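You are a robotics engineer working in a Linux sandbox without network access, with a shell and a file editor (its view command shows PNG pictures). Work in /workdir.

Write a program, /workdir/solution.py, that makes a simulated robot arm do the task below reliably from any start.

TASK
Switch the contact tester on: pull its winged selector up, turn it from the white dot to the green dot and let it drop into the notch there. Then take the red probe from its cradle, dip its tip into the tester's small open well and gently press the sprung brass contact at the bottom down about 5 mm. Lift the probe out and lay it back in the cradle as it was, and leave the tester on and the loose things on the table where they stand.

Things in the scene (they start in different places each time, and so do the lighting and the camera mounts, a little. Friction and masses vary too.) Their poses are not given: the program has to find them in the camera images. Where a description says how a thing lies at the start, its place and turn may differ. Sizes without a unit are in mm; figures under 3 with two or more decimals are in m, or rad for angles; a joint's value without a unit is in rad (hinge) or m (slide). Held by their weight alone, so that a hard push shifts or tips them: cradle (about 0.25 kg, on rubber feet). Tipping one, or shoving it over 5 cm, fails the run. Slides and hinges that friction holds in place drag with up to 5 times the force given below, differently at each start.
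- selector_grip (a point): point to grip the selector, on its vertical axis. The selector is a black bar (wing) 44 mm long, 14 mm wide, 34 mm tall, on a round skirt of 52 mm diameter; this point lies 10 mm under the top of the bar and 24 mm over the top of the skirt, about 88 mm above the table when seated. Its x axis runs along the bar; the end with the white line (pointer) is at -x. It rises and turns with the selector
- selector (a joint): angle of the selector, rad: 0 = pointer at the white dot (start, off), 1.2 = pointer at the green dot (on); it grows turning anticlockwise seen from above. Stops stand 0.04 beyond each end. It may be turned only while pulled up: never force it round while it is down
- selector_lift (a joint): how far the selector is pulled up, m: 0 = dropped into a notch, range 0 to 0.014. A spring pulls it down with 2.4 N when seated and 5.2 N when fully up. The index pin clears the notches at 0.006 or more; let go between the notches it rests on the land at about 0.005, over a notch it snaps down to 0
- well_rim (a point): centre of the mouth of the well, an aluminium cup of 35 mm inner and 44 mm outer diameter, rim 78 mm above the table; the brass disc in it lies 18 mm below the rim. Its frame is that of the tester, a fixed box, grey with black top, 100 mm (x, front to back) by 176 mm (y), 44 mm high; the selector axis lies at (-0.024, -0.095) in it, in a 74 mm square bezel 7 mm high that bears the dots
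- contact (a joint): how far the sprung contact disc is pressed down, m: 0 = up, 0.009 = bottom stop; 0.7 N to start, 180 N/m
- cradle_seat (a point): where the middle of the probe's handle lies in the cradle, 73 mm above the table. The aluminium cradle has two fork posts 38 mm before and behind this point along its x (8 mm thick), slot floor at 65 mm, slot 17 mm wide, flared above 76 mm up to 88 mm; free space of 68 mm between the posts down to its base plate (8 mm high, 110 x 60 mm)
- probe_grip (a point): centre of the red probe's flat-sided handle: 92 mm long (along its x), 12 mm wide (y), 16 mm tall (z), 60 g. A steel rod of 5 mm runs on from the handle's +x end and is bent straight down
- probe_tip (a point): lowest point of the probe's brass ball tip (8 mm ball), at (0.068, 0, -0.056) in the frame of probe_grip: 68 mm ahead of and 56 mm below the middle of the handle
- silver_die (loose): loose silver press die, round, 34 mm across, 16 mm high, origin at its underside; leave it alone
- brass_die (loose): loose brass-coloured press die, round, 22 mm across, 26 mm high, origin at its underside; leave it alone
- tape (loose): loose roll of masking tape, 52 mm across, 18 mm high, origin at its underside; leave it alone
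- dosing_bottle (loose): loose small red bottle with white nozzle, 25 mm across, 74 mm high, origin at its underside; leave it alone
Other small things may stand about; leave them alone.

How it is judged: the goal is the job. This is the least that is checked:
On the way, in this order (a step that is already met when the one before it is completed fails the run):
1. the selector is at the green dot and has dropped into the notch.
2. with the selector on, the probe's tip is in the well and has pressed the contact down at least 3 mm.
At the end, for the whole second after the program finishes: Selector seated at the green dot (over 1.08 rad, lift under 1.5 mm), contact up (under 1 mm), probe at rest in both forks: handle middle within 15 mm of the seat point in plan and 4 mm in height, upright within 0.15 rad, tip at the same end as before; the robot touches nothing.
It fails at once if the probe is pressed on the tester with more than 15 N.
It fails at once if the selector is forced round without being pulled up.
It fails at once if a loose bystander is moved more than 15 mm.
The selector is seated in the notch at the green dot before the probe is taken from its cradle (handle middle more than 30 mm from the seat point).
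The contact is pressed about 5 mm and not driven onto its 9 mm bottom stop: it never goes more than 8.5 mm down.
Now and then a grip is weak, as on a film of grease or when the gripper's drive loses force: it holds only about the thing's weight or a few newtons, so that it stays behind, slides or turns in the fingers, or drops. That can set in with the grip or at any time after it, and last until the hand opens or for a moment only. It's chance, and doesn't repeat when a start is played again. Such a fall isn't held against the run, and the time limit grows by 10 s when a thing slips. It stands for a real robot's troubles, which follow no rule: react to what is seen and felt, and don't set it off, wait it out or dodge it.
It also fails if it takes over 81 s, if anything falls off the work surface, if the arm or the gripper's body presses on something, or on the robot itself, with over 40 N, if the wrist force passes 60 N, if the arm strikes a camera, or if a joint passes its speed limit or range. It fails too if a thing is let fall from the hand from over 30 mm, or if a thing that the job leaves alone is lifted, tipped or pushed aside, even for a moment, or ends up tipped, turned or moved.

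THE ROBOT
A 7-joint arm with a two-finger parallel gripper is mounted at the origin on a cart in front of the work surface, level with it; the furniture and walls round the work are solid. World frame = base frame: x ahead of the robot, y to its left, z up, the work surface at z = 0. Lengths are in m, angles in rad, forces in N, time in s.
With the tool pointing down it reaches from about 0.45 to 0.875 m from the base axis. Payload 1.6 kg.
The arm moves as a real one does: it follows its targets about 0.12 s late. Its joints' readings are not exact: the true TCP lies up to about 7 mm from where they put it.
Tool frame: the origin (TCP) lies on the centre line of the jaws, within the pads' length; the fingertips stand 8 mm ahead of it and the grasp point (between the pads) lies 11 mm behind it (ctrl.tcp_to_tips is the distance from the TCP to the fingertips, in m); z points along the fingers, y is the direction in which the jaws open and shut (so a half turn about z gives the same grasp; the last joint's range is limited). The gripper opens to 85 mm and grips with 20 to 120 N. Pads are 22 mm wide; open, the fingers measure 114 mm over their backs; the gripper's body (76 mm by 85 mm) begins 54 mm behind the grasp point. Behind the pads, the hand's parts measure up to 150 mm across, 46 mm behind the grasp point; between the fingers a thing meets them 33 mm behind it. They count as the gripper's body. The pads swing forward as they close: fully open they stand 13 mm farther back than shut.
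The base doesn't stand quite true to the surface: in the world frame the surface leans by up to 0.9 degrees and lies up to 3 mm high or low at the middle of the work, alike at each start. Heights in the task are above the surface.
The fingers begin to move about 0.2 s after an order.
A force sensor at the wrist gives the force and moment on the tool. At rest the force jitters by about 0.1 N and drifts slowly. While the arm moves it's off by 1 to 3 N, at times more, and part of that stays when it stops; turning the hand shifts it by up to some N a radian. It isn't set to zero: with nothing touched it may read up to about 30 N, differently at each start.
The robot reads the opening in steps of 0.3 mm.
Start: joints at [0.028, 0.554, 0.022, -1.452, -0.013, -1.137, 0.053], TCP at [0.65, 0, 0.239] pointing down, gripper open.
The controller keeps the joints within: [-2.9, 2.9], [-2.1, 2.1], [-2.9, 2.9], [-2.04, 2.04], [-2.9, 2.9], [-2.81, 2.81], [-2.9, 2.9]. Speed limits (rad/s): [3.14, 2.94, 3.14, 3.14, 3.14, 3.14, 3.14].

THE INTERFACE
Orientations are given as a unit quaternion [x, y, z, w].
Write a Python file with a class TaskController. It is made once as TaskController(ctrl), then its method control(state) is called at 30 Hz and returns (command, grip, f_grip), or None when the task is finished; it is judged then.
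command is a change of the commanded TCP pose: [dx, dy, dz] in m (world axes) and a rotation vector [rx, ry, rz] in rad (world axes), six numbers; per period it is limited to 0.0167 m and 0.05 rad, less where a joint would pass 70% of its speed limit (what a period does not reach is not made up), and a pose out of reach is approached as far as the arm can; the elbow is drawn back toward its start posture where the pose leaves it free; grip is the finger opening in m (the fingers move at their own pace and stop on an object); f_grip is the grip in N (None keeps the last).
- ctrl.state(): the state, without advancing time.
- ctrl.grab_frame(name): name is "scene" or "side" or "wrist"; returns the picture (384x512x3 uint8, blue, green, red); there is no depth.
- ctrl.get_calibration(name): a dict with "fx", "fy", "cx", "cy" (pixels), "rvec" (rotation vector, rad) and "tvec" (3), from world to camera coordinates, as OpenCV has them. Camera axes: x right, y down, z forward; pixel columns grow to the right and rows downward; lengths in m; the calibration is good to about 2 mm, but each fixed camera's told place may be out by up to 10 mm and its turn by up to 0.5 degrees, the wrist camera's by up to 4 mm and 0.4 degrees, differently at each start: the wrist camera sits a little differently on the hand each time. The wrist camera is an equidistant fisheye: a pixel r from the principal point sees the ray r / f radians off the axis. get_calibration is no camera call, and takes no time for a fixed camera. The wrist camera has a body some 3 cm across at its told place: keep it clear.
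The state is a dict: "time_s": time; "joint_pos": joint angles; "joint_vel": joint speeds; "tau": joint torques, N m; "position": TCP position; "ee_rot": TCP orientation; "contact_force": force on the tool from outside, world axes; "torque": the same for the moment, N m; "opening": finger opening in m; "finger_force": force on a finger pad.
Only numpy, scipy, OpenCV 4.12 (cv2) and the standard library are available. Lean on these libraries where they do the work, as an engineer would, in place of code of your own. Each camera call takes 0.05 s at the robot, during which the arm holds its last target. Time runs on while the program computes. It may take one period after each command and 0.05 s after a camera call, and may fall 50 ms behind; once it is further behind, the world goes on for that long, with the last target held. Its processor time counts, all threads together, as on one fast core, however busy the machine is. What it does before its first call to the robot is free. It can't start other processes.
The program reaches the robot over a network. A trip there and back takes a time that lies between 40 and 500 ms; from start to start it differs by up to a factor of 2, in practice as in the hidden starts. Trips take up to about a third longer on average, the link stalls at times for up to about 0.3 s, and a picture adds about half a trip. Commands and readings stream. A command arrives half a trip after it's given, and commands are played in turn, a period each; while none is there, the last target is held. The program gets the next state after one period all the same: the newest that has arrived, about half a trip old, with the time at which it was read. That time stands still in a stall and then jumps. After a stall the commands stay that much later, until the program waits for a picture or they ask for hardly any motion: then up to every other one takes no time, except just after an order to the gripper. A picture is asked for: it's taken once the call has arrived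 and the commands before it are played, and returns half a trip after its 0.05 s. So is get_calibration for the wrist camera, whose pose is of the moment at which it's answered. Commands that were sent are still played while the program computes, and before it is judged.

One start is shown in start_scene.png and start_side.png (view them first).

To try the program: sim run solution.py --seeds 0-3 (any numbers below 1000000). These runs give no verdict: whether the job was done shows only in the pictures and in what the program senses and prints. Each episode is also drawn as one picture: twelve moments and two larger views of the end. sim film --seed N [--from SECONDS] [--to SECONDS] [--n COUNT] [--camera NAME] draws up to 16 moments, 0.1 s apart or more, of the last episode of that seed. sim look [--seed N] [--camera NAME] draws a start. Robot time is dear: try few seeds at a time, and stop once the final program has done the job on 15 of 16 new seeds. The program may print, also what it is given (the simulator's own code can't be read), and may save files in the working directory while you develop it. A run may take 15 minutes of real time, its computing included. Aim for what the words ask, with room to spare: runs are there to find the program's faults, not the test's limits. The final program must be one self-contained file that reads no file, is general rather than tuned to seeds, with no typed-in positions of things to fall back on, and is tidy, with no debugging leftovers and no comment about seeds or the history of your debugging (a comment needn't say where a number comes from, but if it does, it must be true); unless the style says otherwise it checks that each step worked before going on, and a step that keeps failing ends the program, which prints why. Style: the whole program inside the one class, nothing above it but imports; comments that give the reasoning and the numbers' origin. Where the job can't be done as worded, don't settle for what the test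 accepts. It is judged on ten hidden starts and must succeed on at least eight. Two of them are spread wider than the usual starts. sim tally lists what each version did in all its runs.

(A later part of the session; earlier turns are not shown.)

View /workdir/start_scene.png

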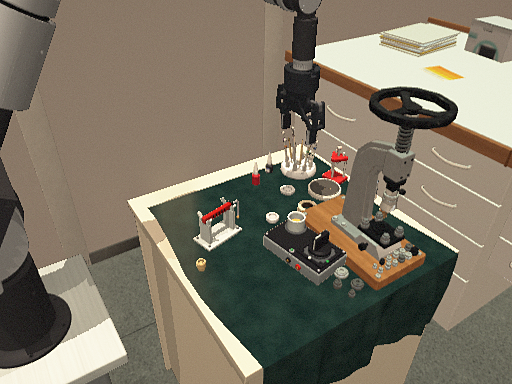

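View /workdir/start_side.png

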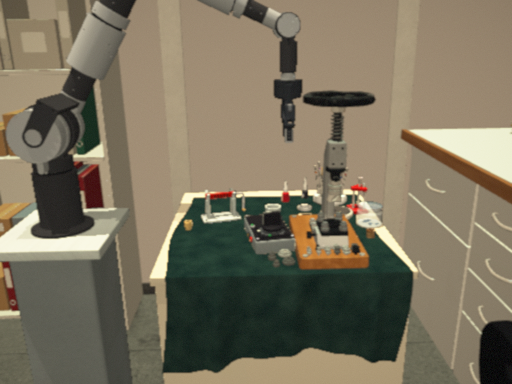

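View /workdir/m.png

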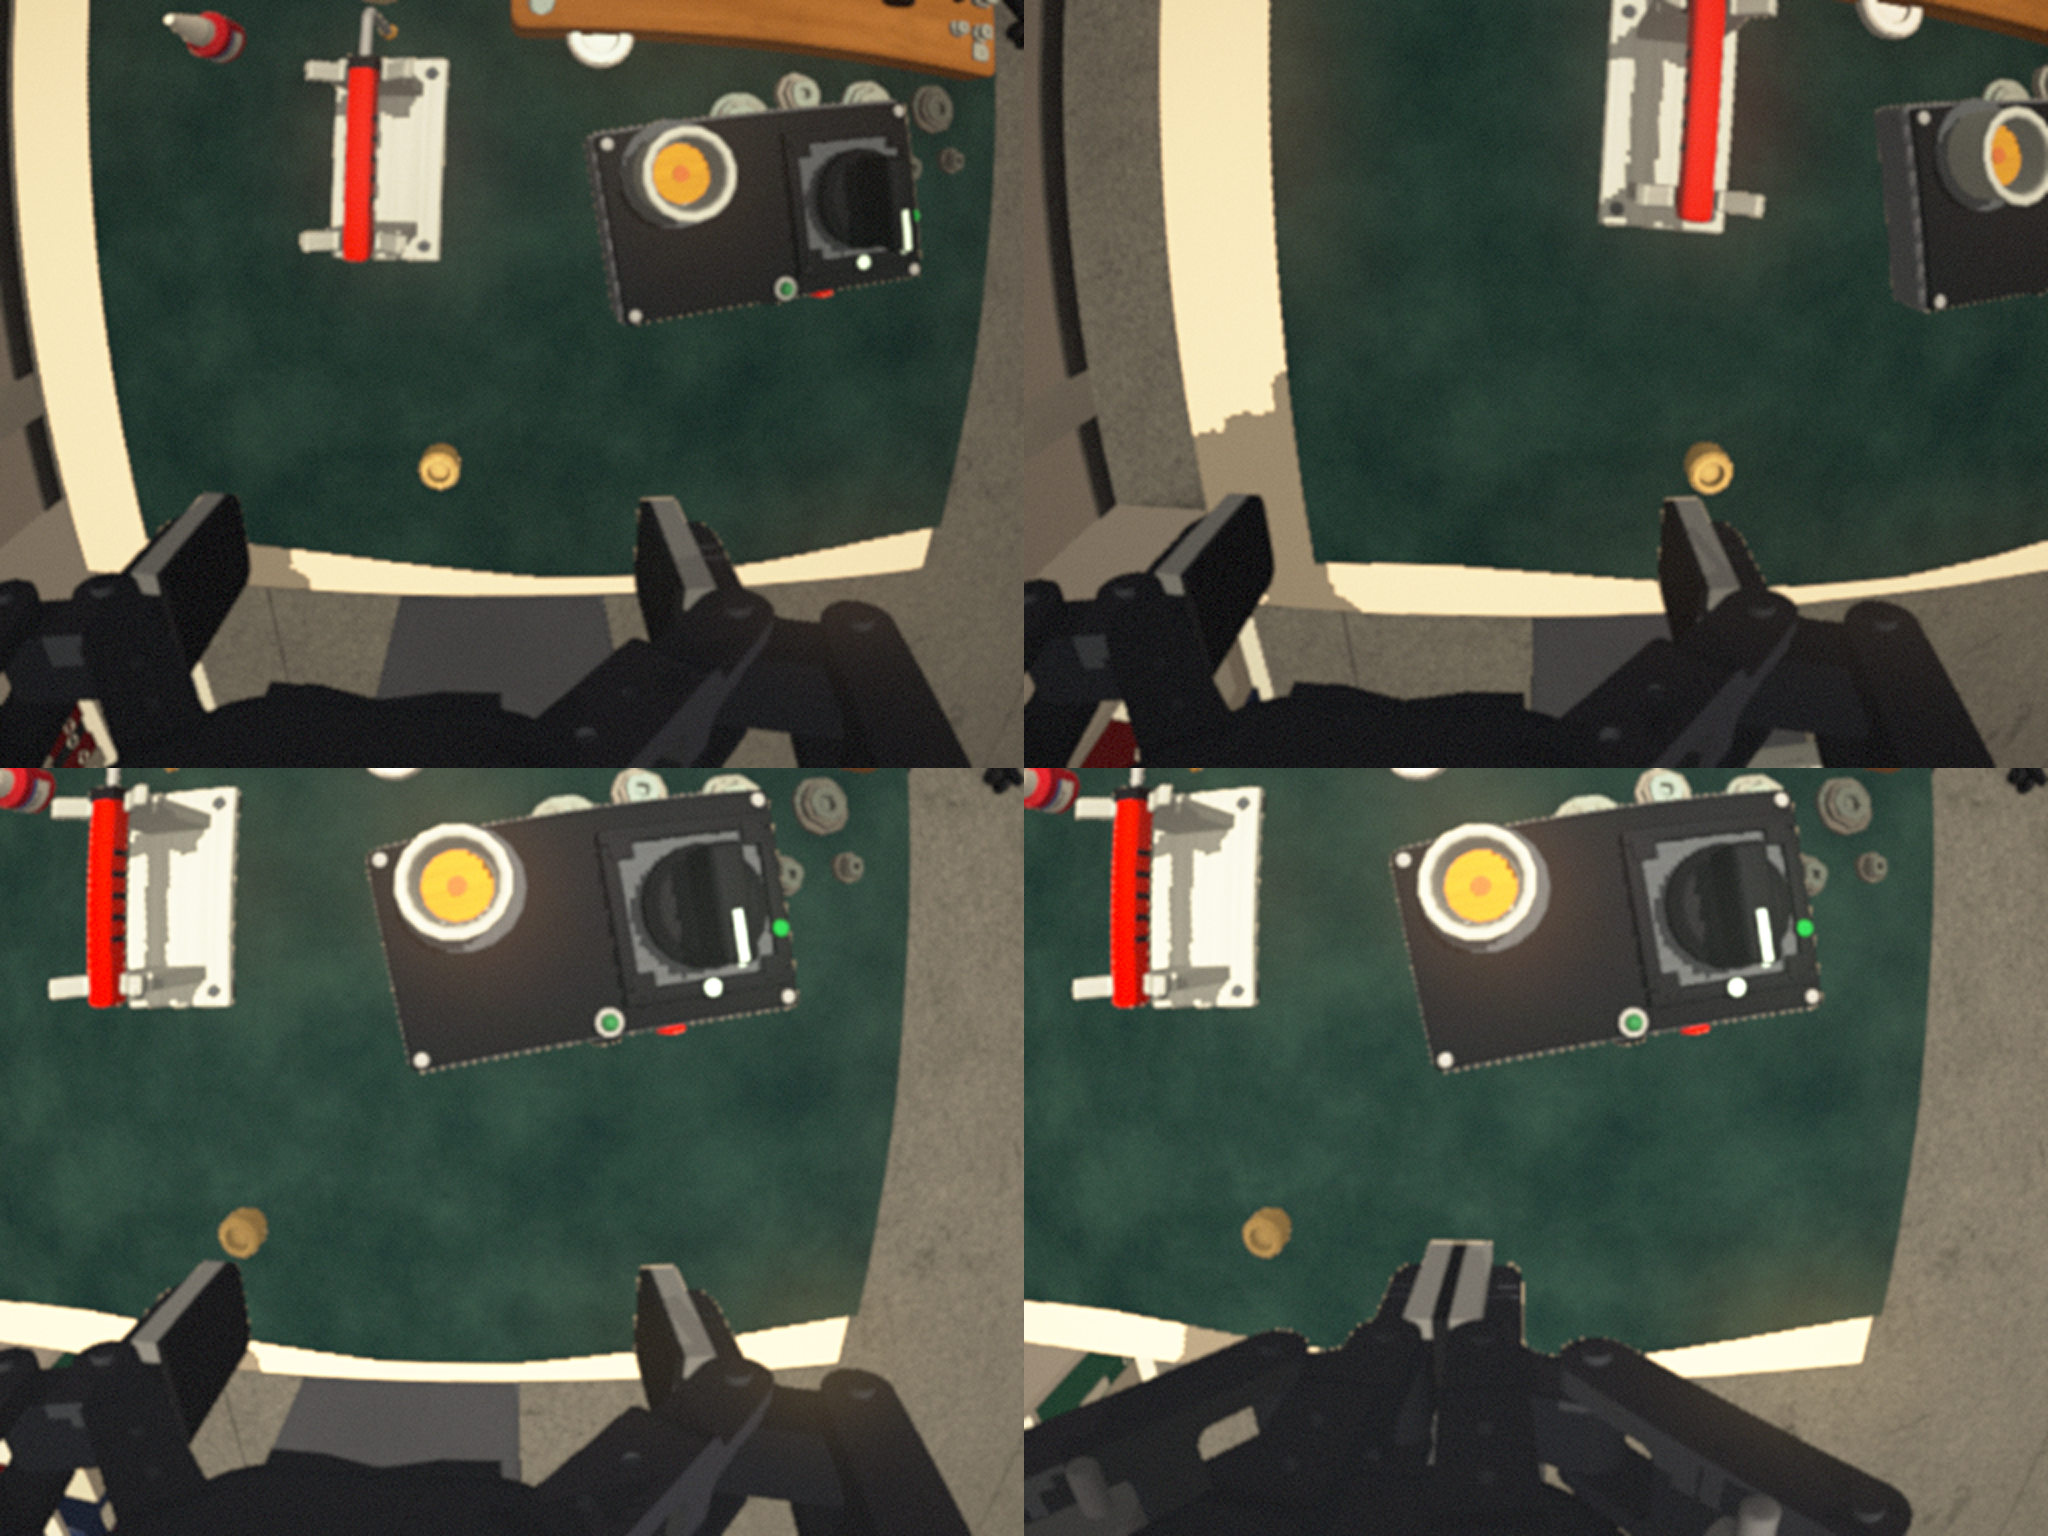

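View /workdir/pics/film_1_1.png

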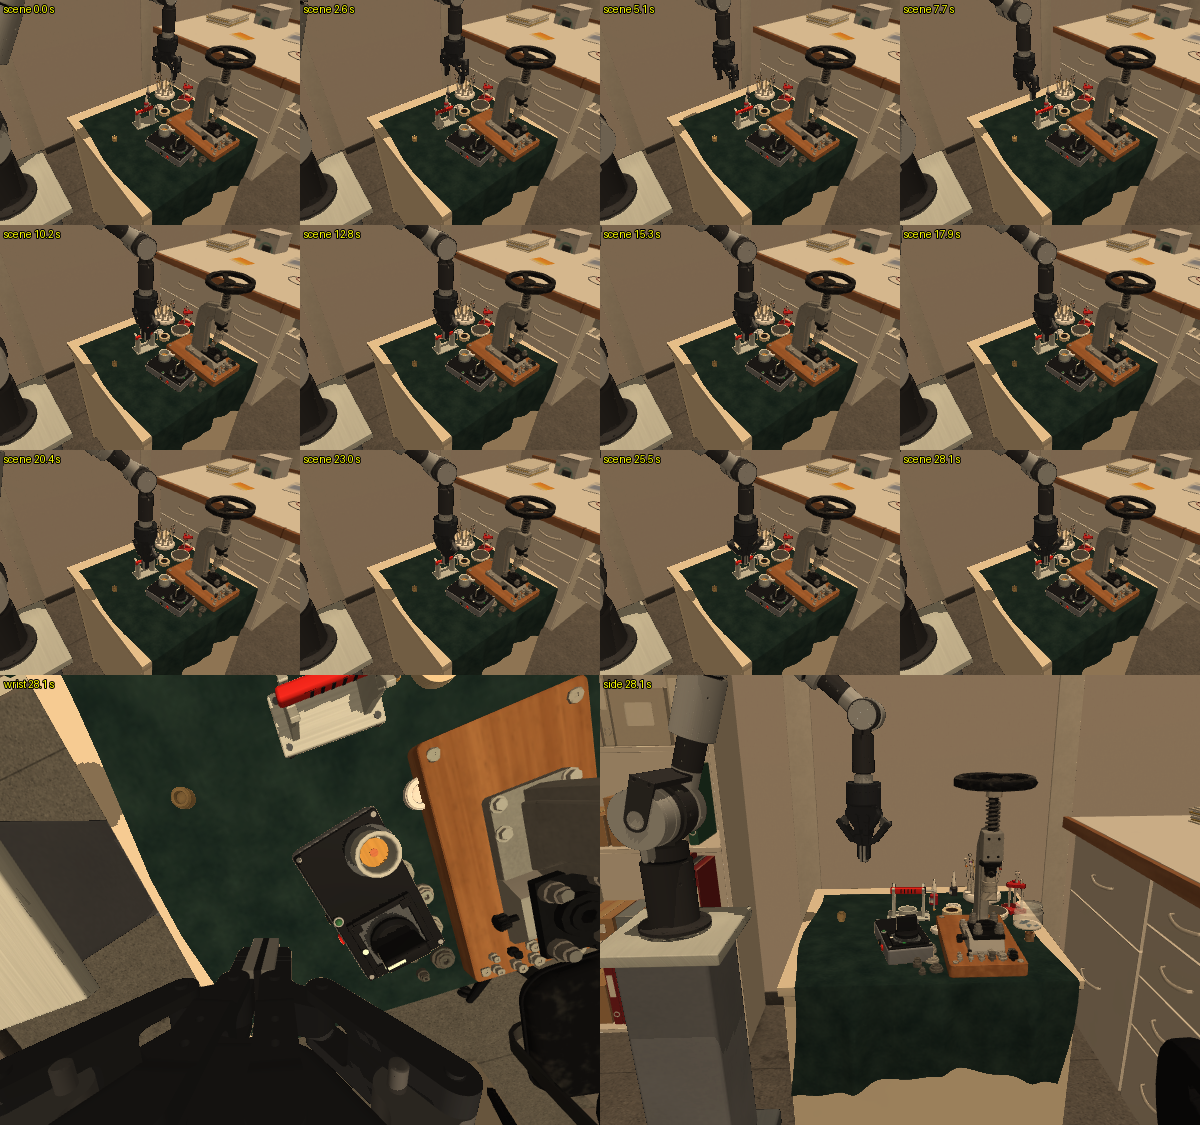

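```bash
cd /workdir; cat > dev/v2.py <<'E'
import pickle,numpy as np,cv2
from scipy.spatial.transform import Rotation as R
log,pics=pickle.load(open('data/survey0.pkl','rb'))
W=[p for p in pics if p[0]=='wrist']
up=lambda im,k:cv2.resize(im,None,fx=k,fy=k,interpolation=cv2.INTER_CUBIC)
a=up(W[3][1][:170,:450],4); b=up(W[6][1][:300,130:450],3)
cv2.imwrite('m.png',a); cv2.imwrite('w.png',np.hstack([b,up(W[0][1][:,:],900/384)]))
S=[p for p in pics if p[0]!='wrist']
cv2.imwrite('s.png',np.hstack([up(S[0][1],2),up(S[1][1],2)]))
E
python3 dev/v2.py
```

View /workdir/m.png

View /workdir/w.png

View /workdir/s.png

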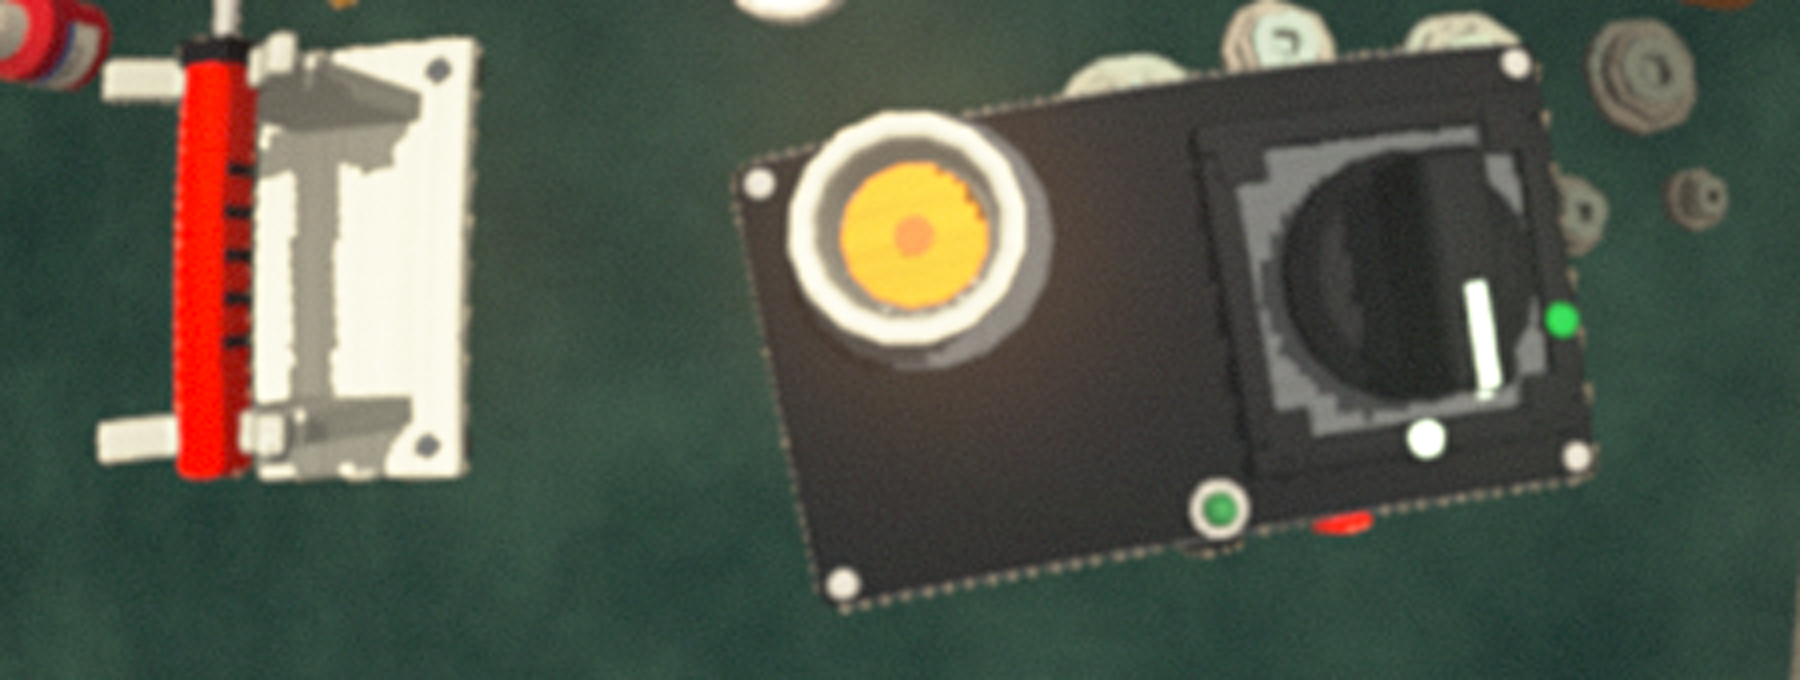

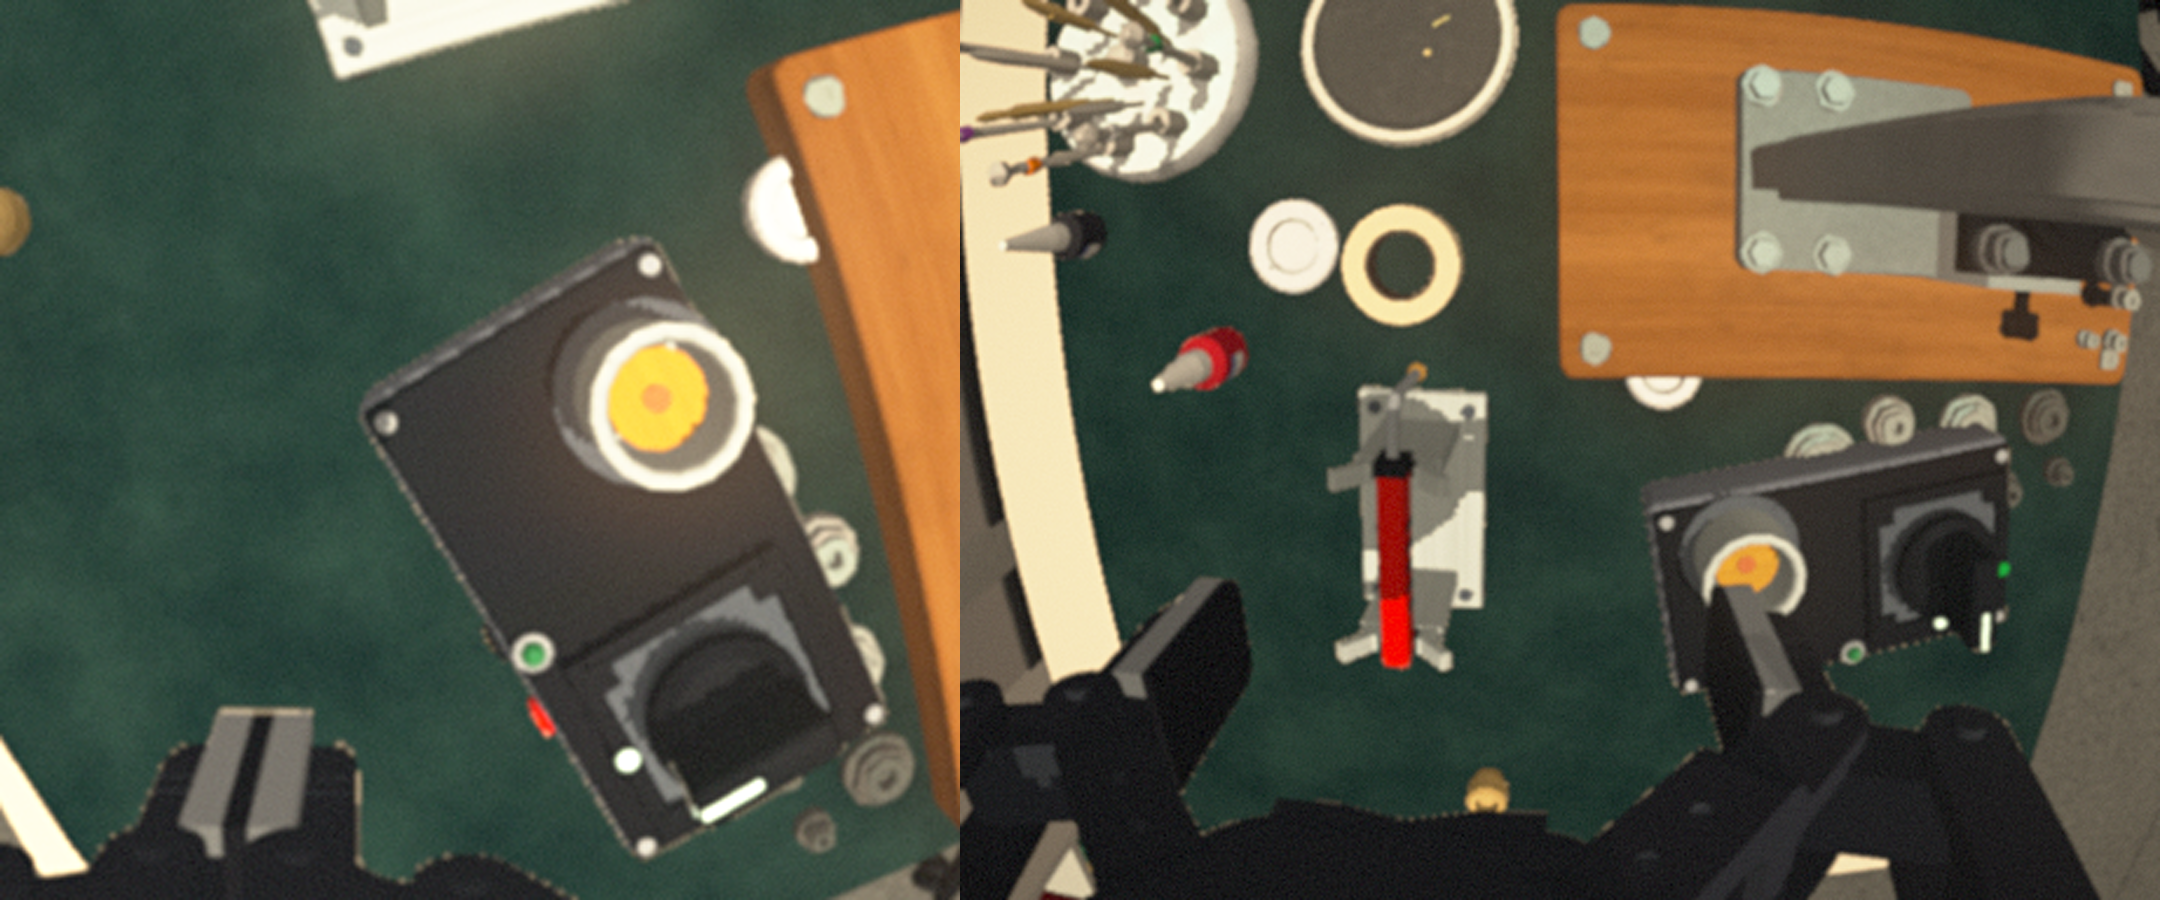

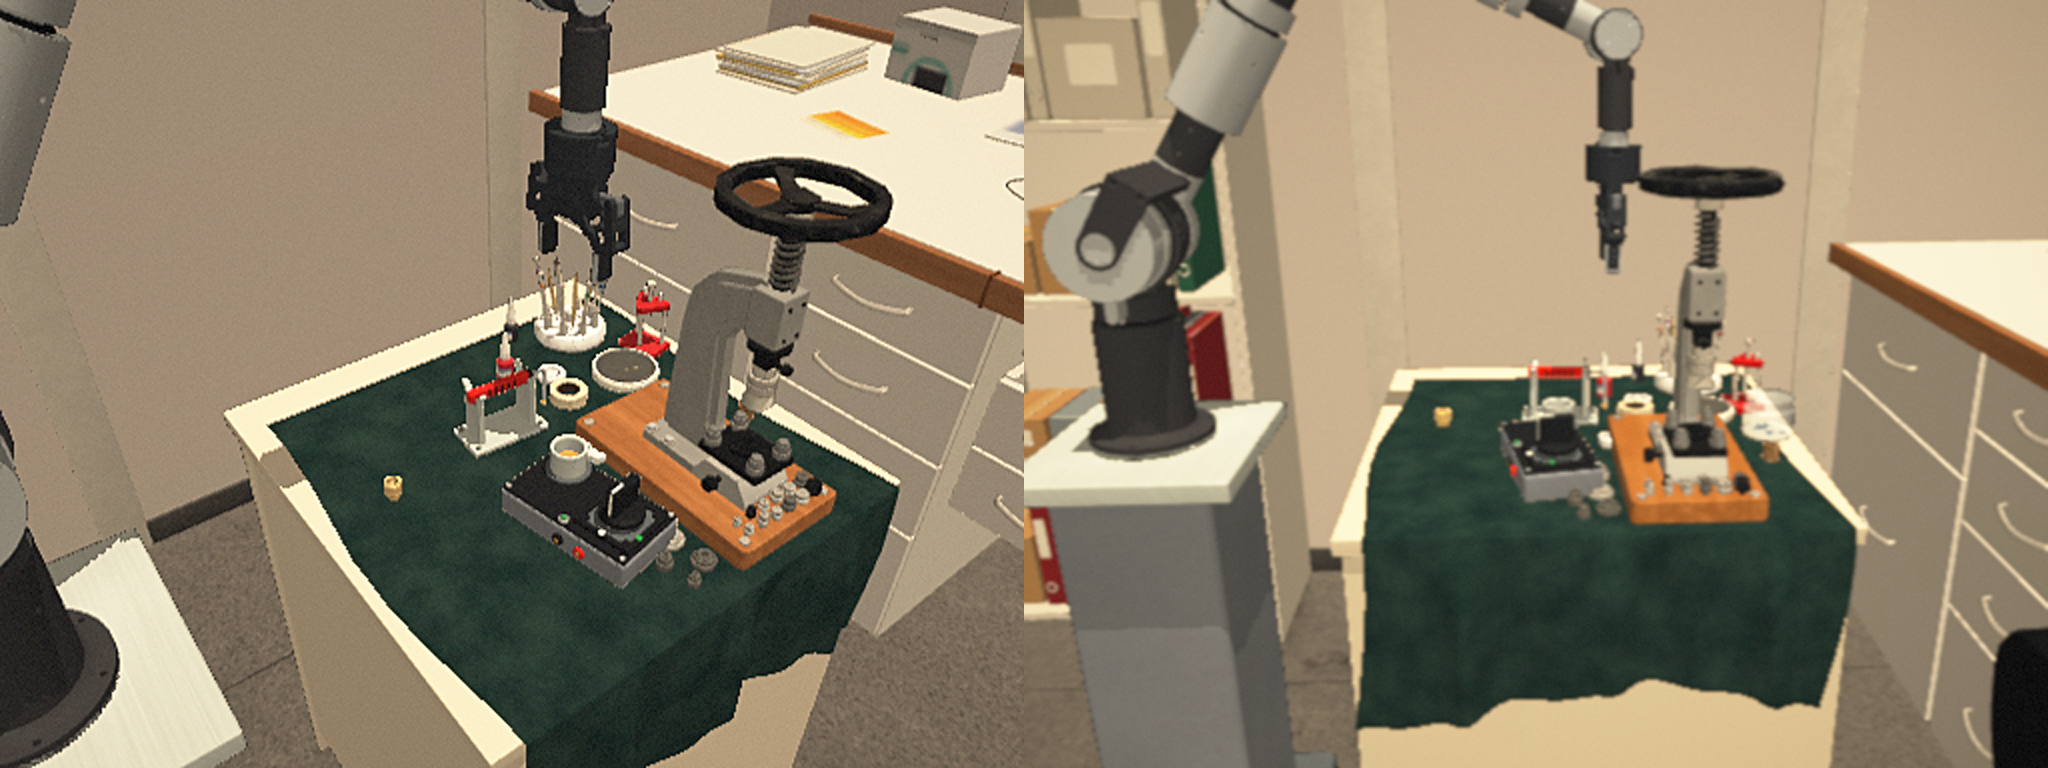

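```bash
cd /workdir; cat > dev/v3.py <<'E'
import pickle,numpy as np,cv2
from scipy.spatial.transform import Rotation as R
from scipy.optimize import least_squares
np.set_printoptions(precision=2,suppress=True,linewidth=200)
log,pics=pickle.load(open('data/survey0.pkl','rb'))
W=[p for p in pics if p[0]=='wrist']; S=[p for p in pics if p[0]!='wrist']
def proj(cal,P,fish=True,d=np.zeros(7)):
    q=R.from_rotvec(d[3:6]).apply(R.from_rotvec(cal['rvec']).apply(P)+cal['tvec']+d[:3])
    r=np.hypot(q[...,0],q[...,1]); k=np.arctan2(r,q[...,2])/r if fish else 1/q[...,2]
    return q[...,:2]*k[...,None]*cal['fx']*(1+d[6])+[cal['cx'],cal['cy']]
def tri(obs):
    return least_squares(lambda P:np.concatenate([proj(c,P,f)-u for c,f,u in obs]),[.6,0,.1])
for nm,a,b in(('wheel',(803,197),(1712-1024,181)),('head',(790,320),(1708-1024,292))):
    r=tri([(S[0][2],0,np.array(a)/2),(S[1][2],0,np.array(b)/2)]); print(nm,r.x*1000,r.fun)
    c=S[1][2]; print(' mm/px',(R.from_rotvec(c['rvec']).apply(r.x)+c['tvec'])[2]/c['fx']*1000)
names='s_bl s_fl s_fr s_br lamp white green disc ptr'.split()
f=lambda L,k,o=(0,0):[None if p is None else (np.array(p)+.5)/k-.5+o for p in L]
O={3:f([(759,183),(843,584),(1577,457),(1516,62),(1219,508),(1426,438),(1561,320),(914,235),(1483,338)],4),
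 6:f([(650,264),(387,422),(646,847),(874,714),(533,653),(628,760),None,(656,397),(733,801)],3,(130,0)),
 1:f([(607,144),(635,316),(914,269),(899,111),(786,288),(863,262),None,(680,174),(907,230)],2),
 0:f([(1667-960,523),None,None,(2002-960,456),(1854-960,653),(1941-960,623),(2004-960,569),(1745-960,565),(1986-960,632)],900/384),
 2:f([(1924-1024,118),(1940-1024,301)]+[None]*5+[(1998-1024,156),None],2)}
for v,L in O.items():
    g=W[v][1].max(2).astype(np.float32)
    for i,p in enumerate(L):
        if p is None or i==7: continue
        m=(g>(g[int(round(p[1]))-3:int(round(p[1]))+4,int(round(p[0]))-3:int(round(p[0]))+4].max()+60)/2).astype(np.uint8)
        n,lab,stt,cen=cv2.connectedComponentsWithStats(m); j=np.argmin(np.linalg.norm(cen-p,axis=1))
        if np.linalg.norm(cen[j]-p)<1.5: L[i]=cen[j]
P0=np.array([tri([(W[v][2],1,L[i]) for v,L in O.items() if L[i] is not None]).x for i in range(9)])
def res(x):
    P=x[:27].reshape(9,3); d=x[27:]
    return np.concatenate([proj(W[v][2],P[i],1,d)-L[i] for v,L in O.items() for i in range(9) if L[i] is not None]+[d[:3]/.002*.3,d[3:6]/.004*.3,[d[6]/.003*.3]])
r=least_squares(res,np.r_[P0.ravel(),np.zeros(7)],x_scale=.001); P=r.x[:27].reshape(9,3); print(r.x[27:]*1000,r.fun.std(),r.fun)
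ex=P[0]-P[1]+P[3]-P[2]; ey=P[0]-P[3]+P[1]-P[2]; ey/=np.linalg.norm(ey); ez=np.cross(ex,ey); ez/=np.linalg.norm(ez); ex=np.cross(ey,ez)
print(P*1000,ez*1000); Q=(P-P[7])@np.array([ex,ey,ez]).T*1000+[0,0,60]
for n,q in zip(names,Q): print(n,q)
E
python3 dev/v3.py; for s in $(seq 6 21); do sim look --seed $s --camera side >/dev/null; done; python3 -c "
import cv2,numpy as np
im=[cv2.imread(f'pics/look_{i}.png') for i in range(8,24)]
im=[cv2.resize(i[70:290,150:410],None,fx=2,fy=2,interpolation=cv2.INTER_CUBIC) for i in im]
cv2.imwrite('m.png',np.vstack([np.hstack(im[k:k+4]) for k in (0,4,8,12)]))"
```

View /workdir/m.png

```text
wheel [ 744.99 -219.01  374.47] [-0.15  0.39  0.22 -0.45]
 mm/px 2.2108581788459247
head [ 743.87 -235.79  251.42] [ 0.09 -0.23 -0.15  0.24]
 mm/px 2.2649513070012053
[-1.03  1.32  0.39 -5.16 -5.15 -0.37  0.26] 0.2000437873146126 [ 0.02  0.03  0.06 -0.35  0.06 -0.03 -0.1   0.08  0.04  0.06 -0.36  0.1   0.02 -0.01 -0.34  0.33  0.32 -0.25  0.1   0.15 -0.79 -0.04  0.06 -0.15  0.09  0.15  0.25 -0.12  0.15  0.12  0.11  0.19  0.06
 -0.3  -0.23  0.02  0.11 -0.17  0.04  0.16 -0.01 -0.01 -0.1   0.31  0.05  0.25  0.16 -0.   -0.08  0.43 -0.24 -0.21 -0.05 -0.06  0.06 -0.07  0.25 -0.28 -0.03  0.01  0.03 -0.26 -0.09  0.1   0.24  0.17
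  0.26 -0.24  0.   -0.11 -0.15  0.2   0.06 -0.39 -0.39 -0.03  0.03]
[[ 593.52  -60.28   46.81]
 [ 508.72  -76.63   44.97]
 [ 538.56 -235.4    45.07]
 [ 623.81 -218.53   48.06]
 [ 524.51 -155.6    46.52]
 [ 541.02 -197.82   52.44]
 [ 567.98 -227.76   52.83]
 [ 579.66  -93.44   61.59]
 [ 560.81 -194.92   98.76]] [-28.16  -1.08 999.6 ]
s_bl [19.38 30.05 44.79]
s_fl [-67.    29.8   45.36]
s_fr [ -67.28 -131.75   44.79]
s_br [  19.67 -131.07   45.36]
lamp [-66.16 -50.73  46.56]
white [-57.65 -95.32  52.06]
green [ -36.75 -129.75   51.71]
disc [ 0.  0. 60.]
ptr [-36.39 -96.35  97.79]
```

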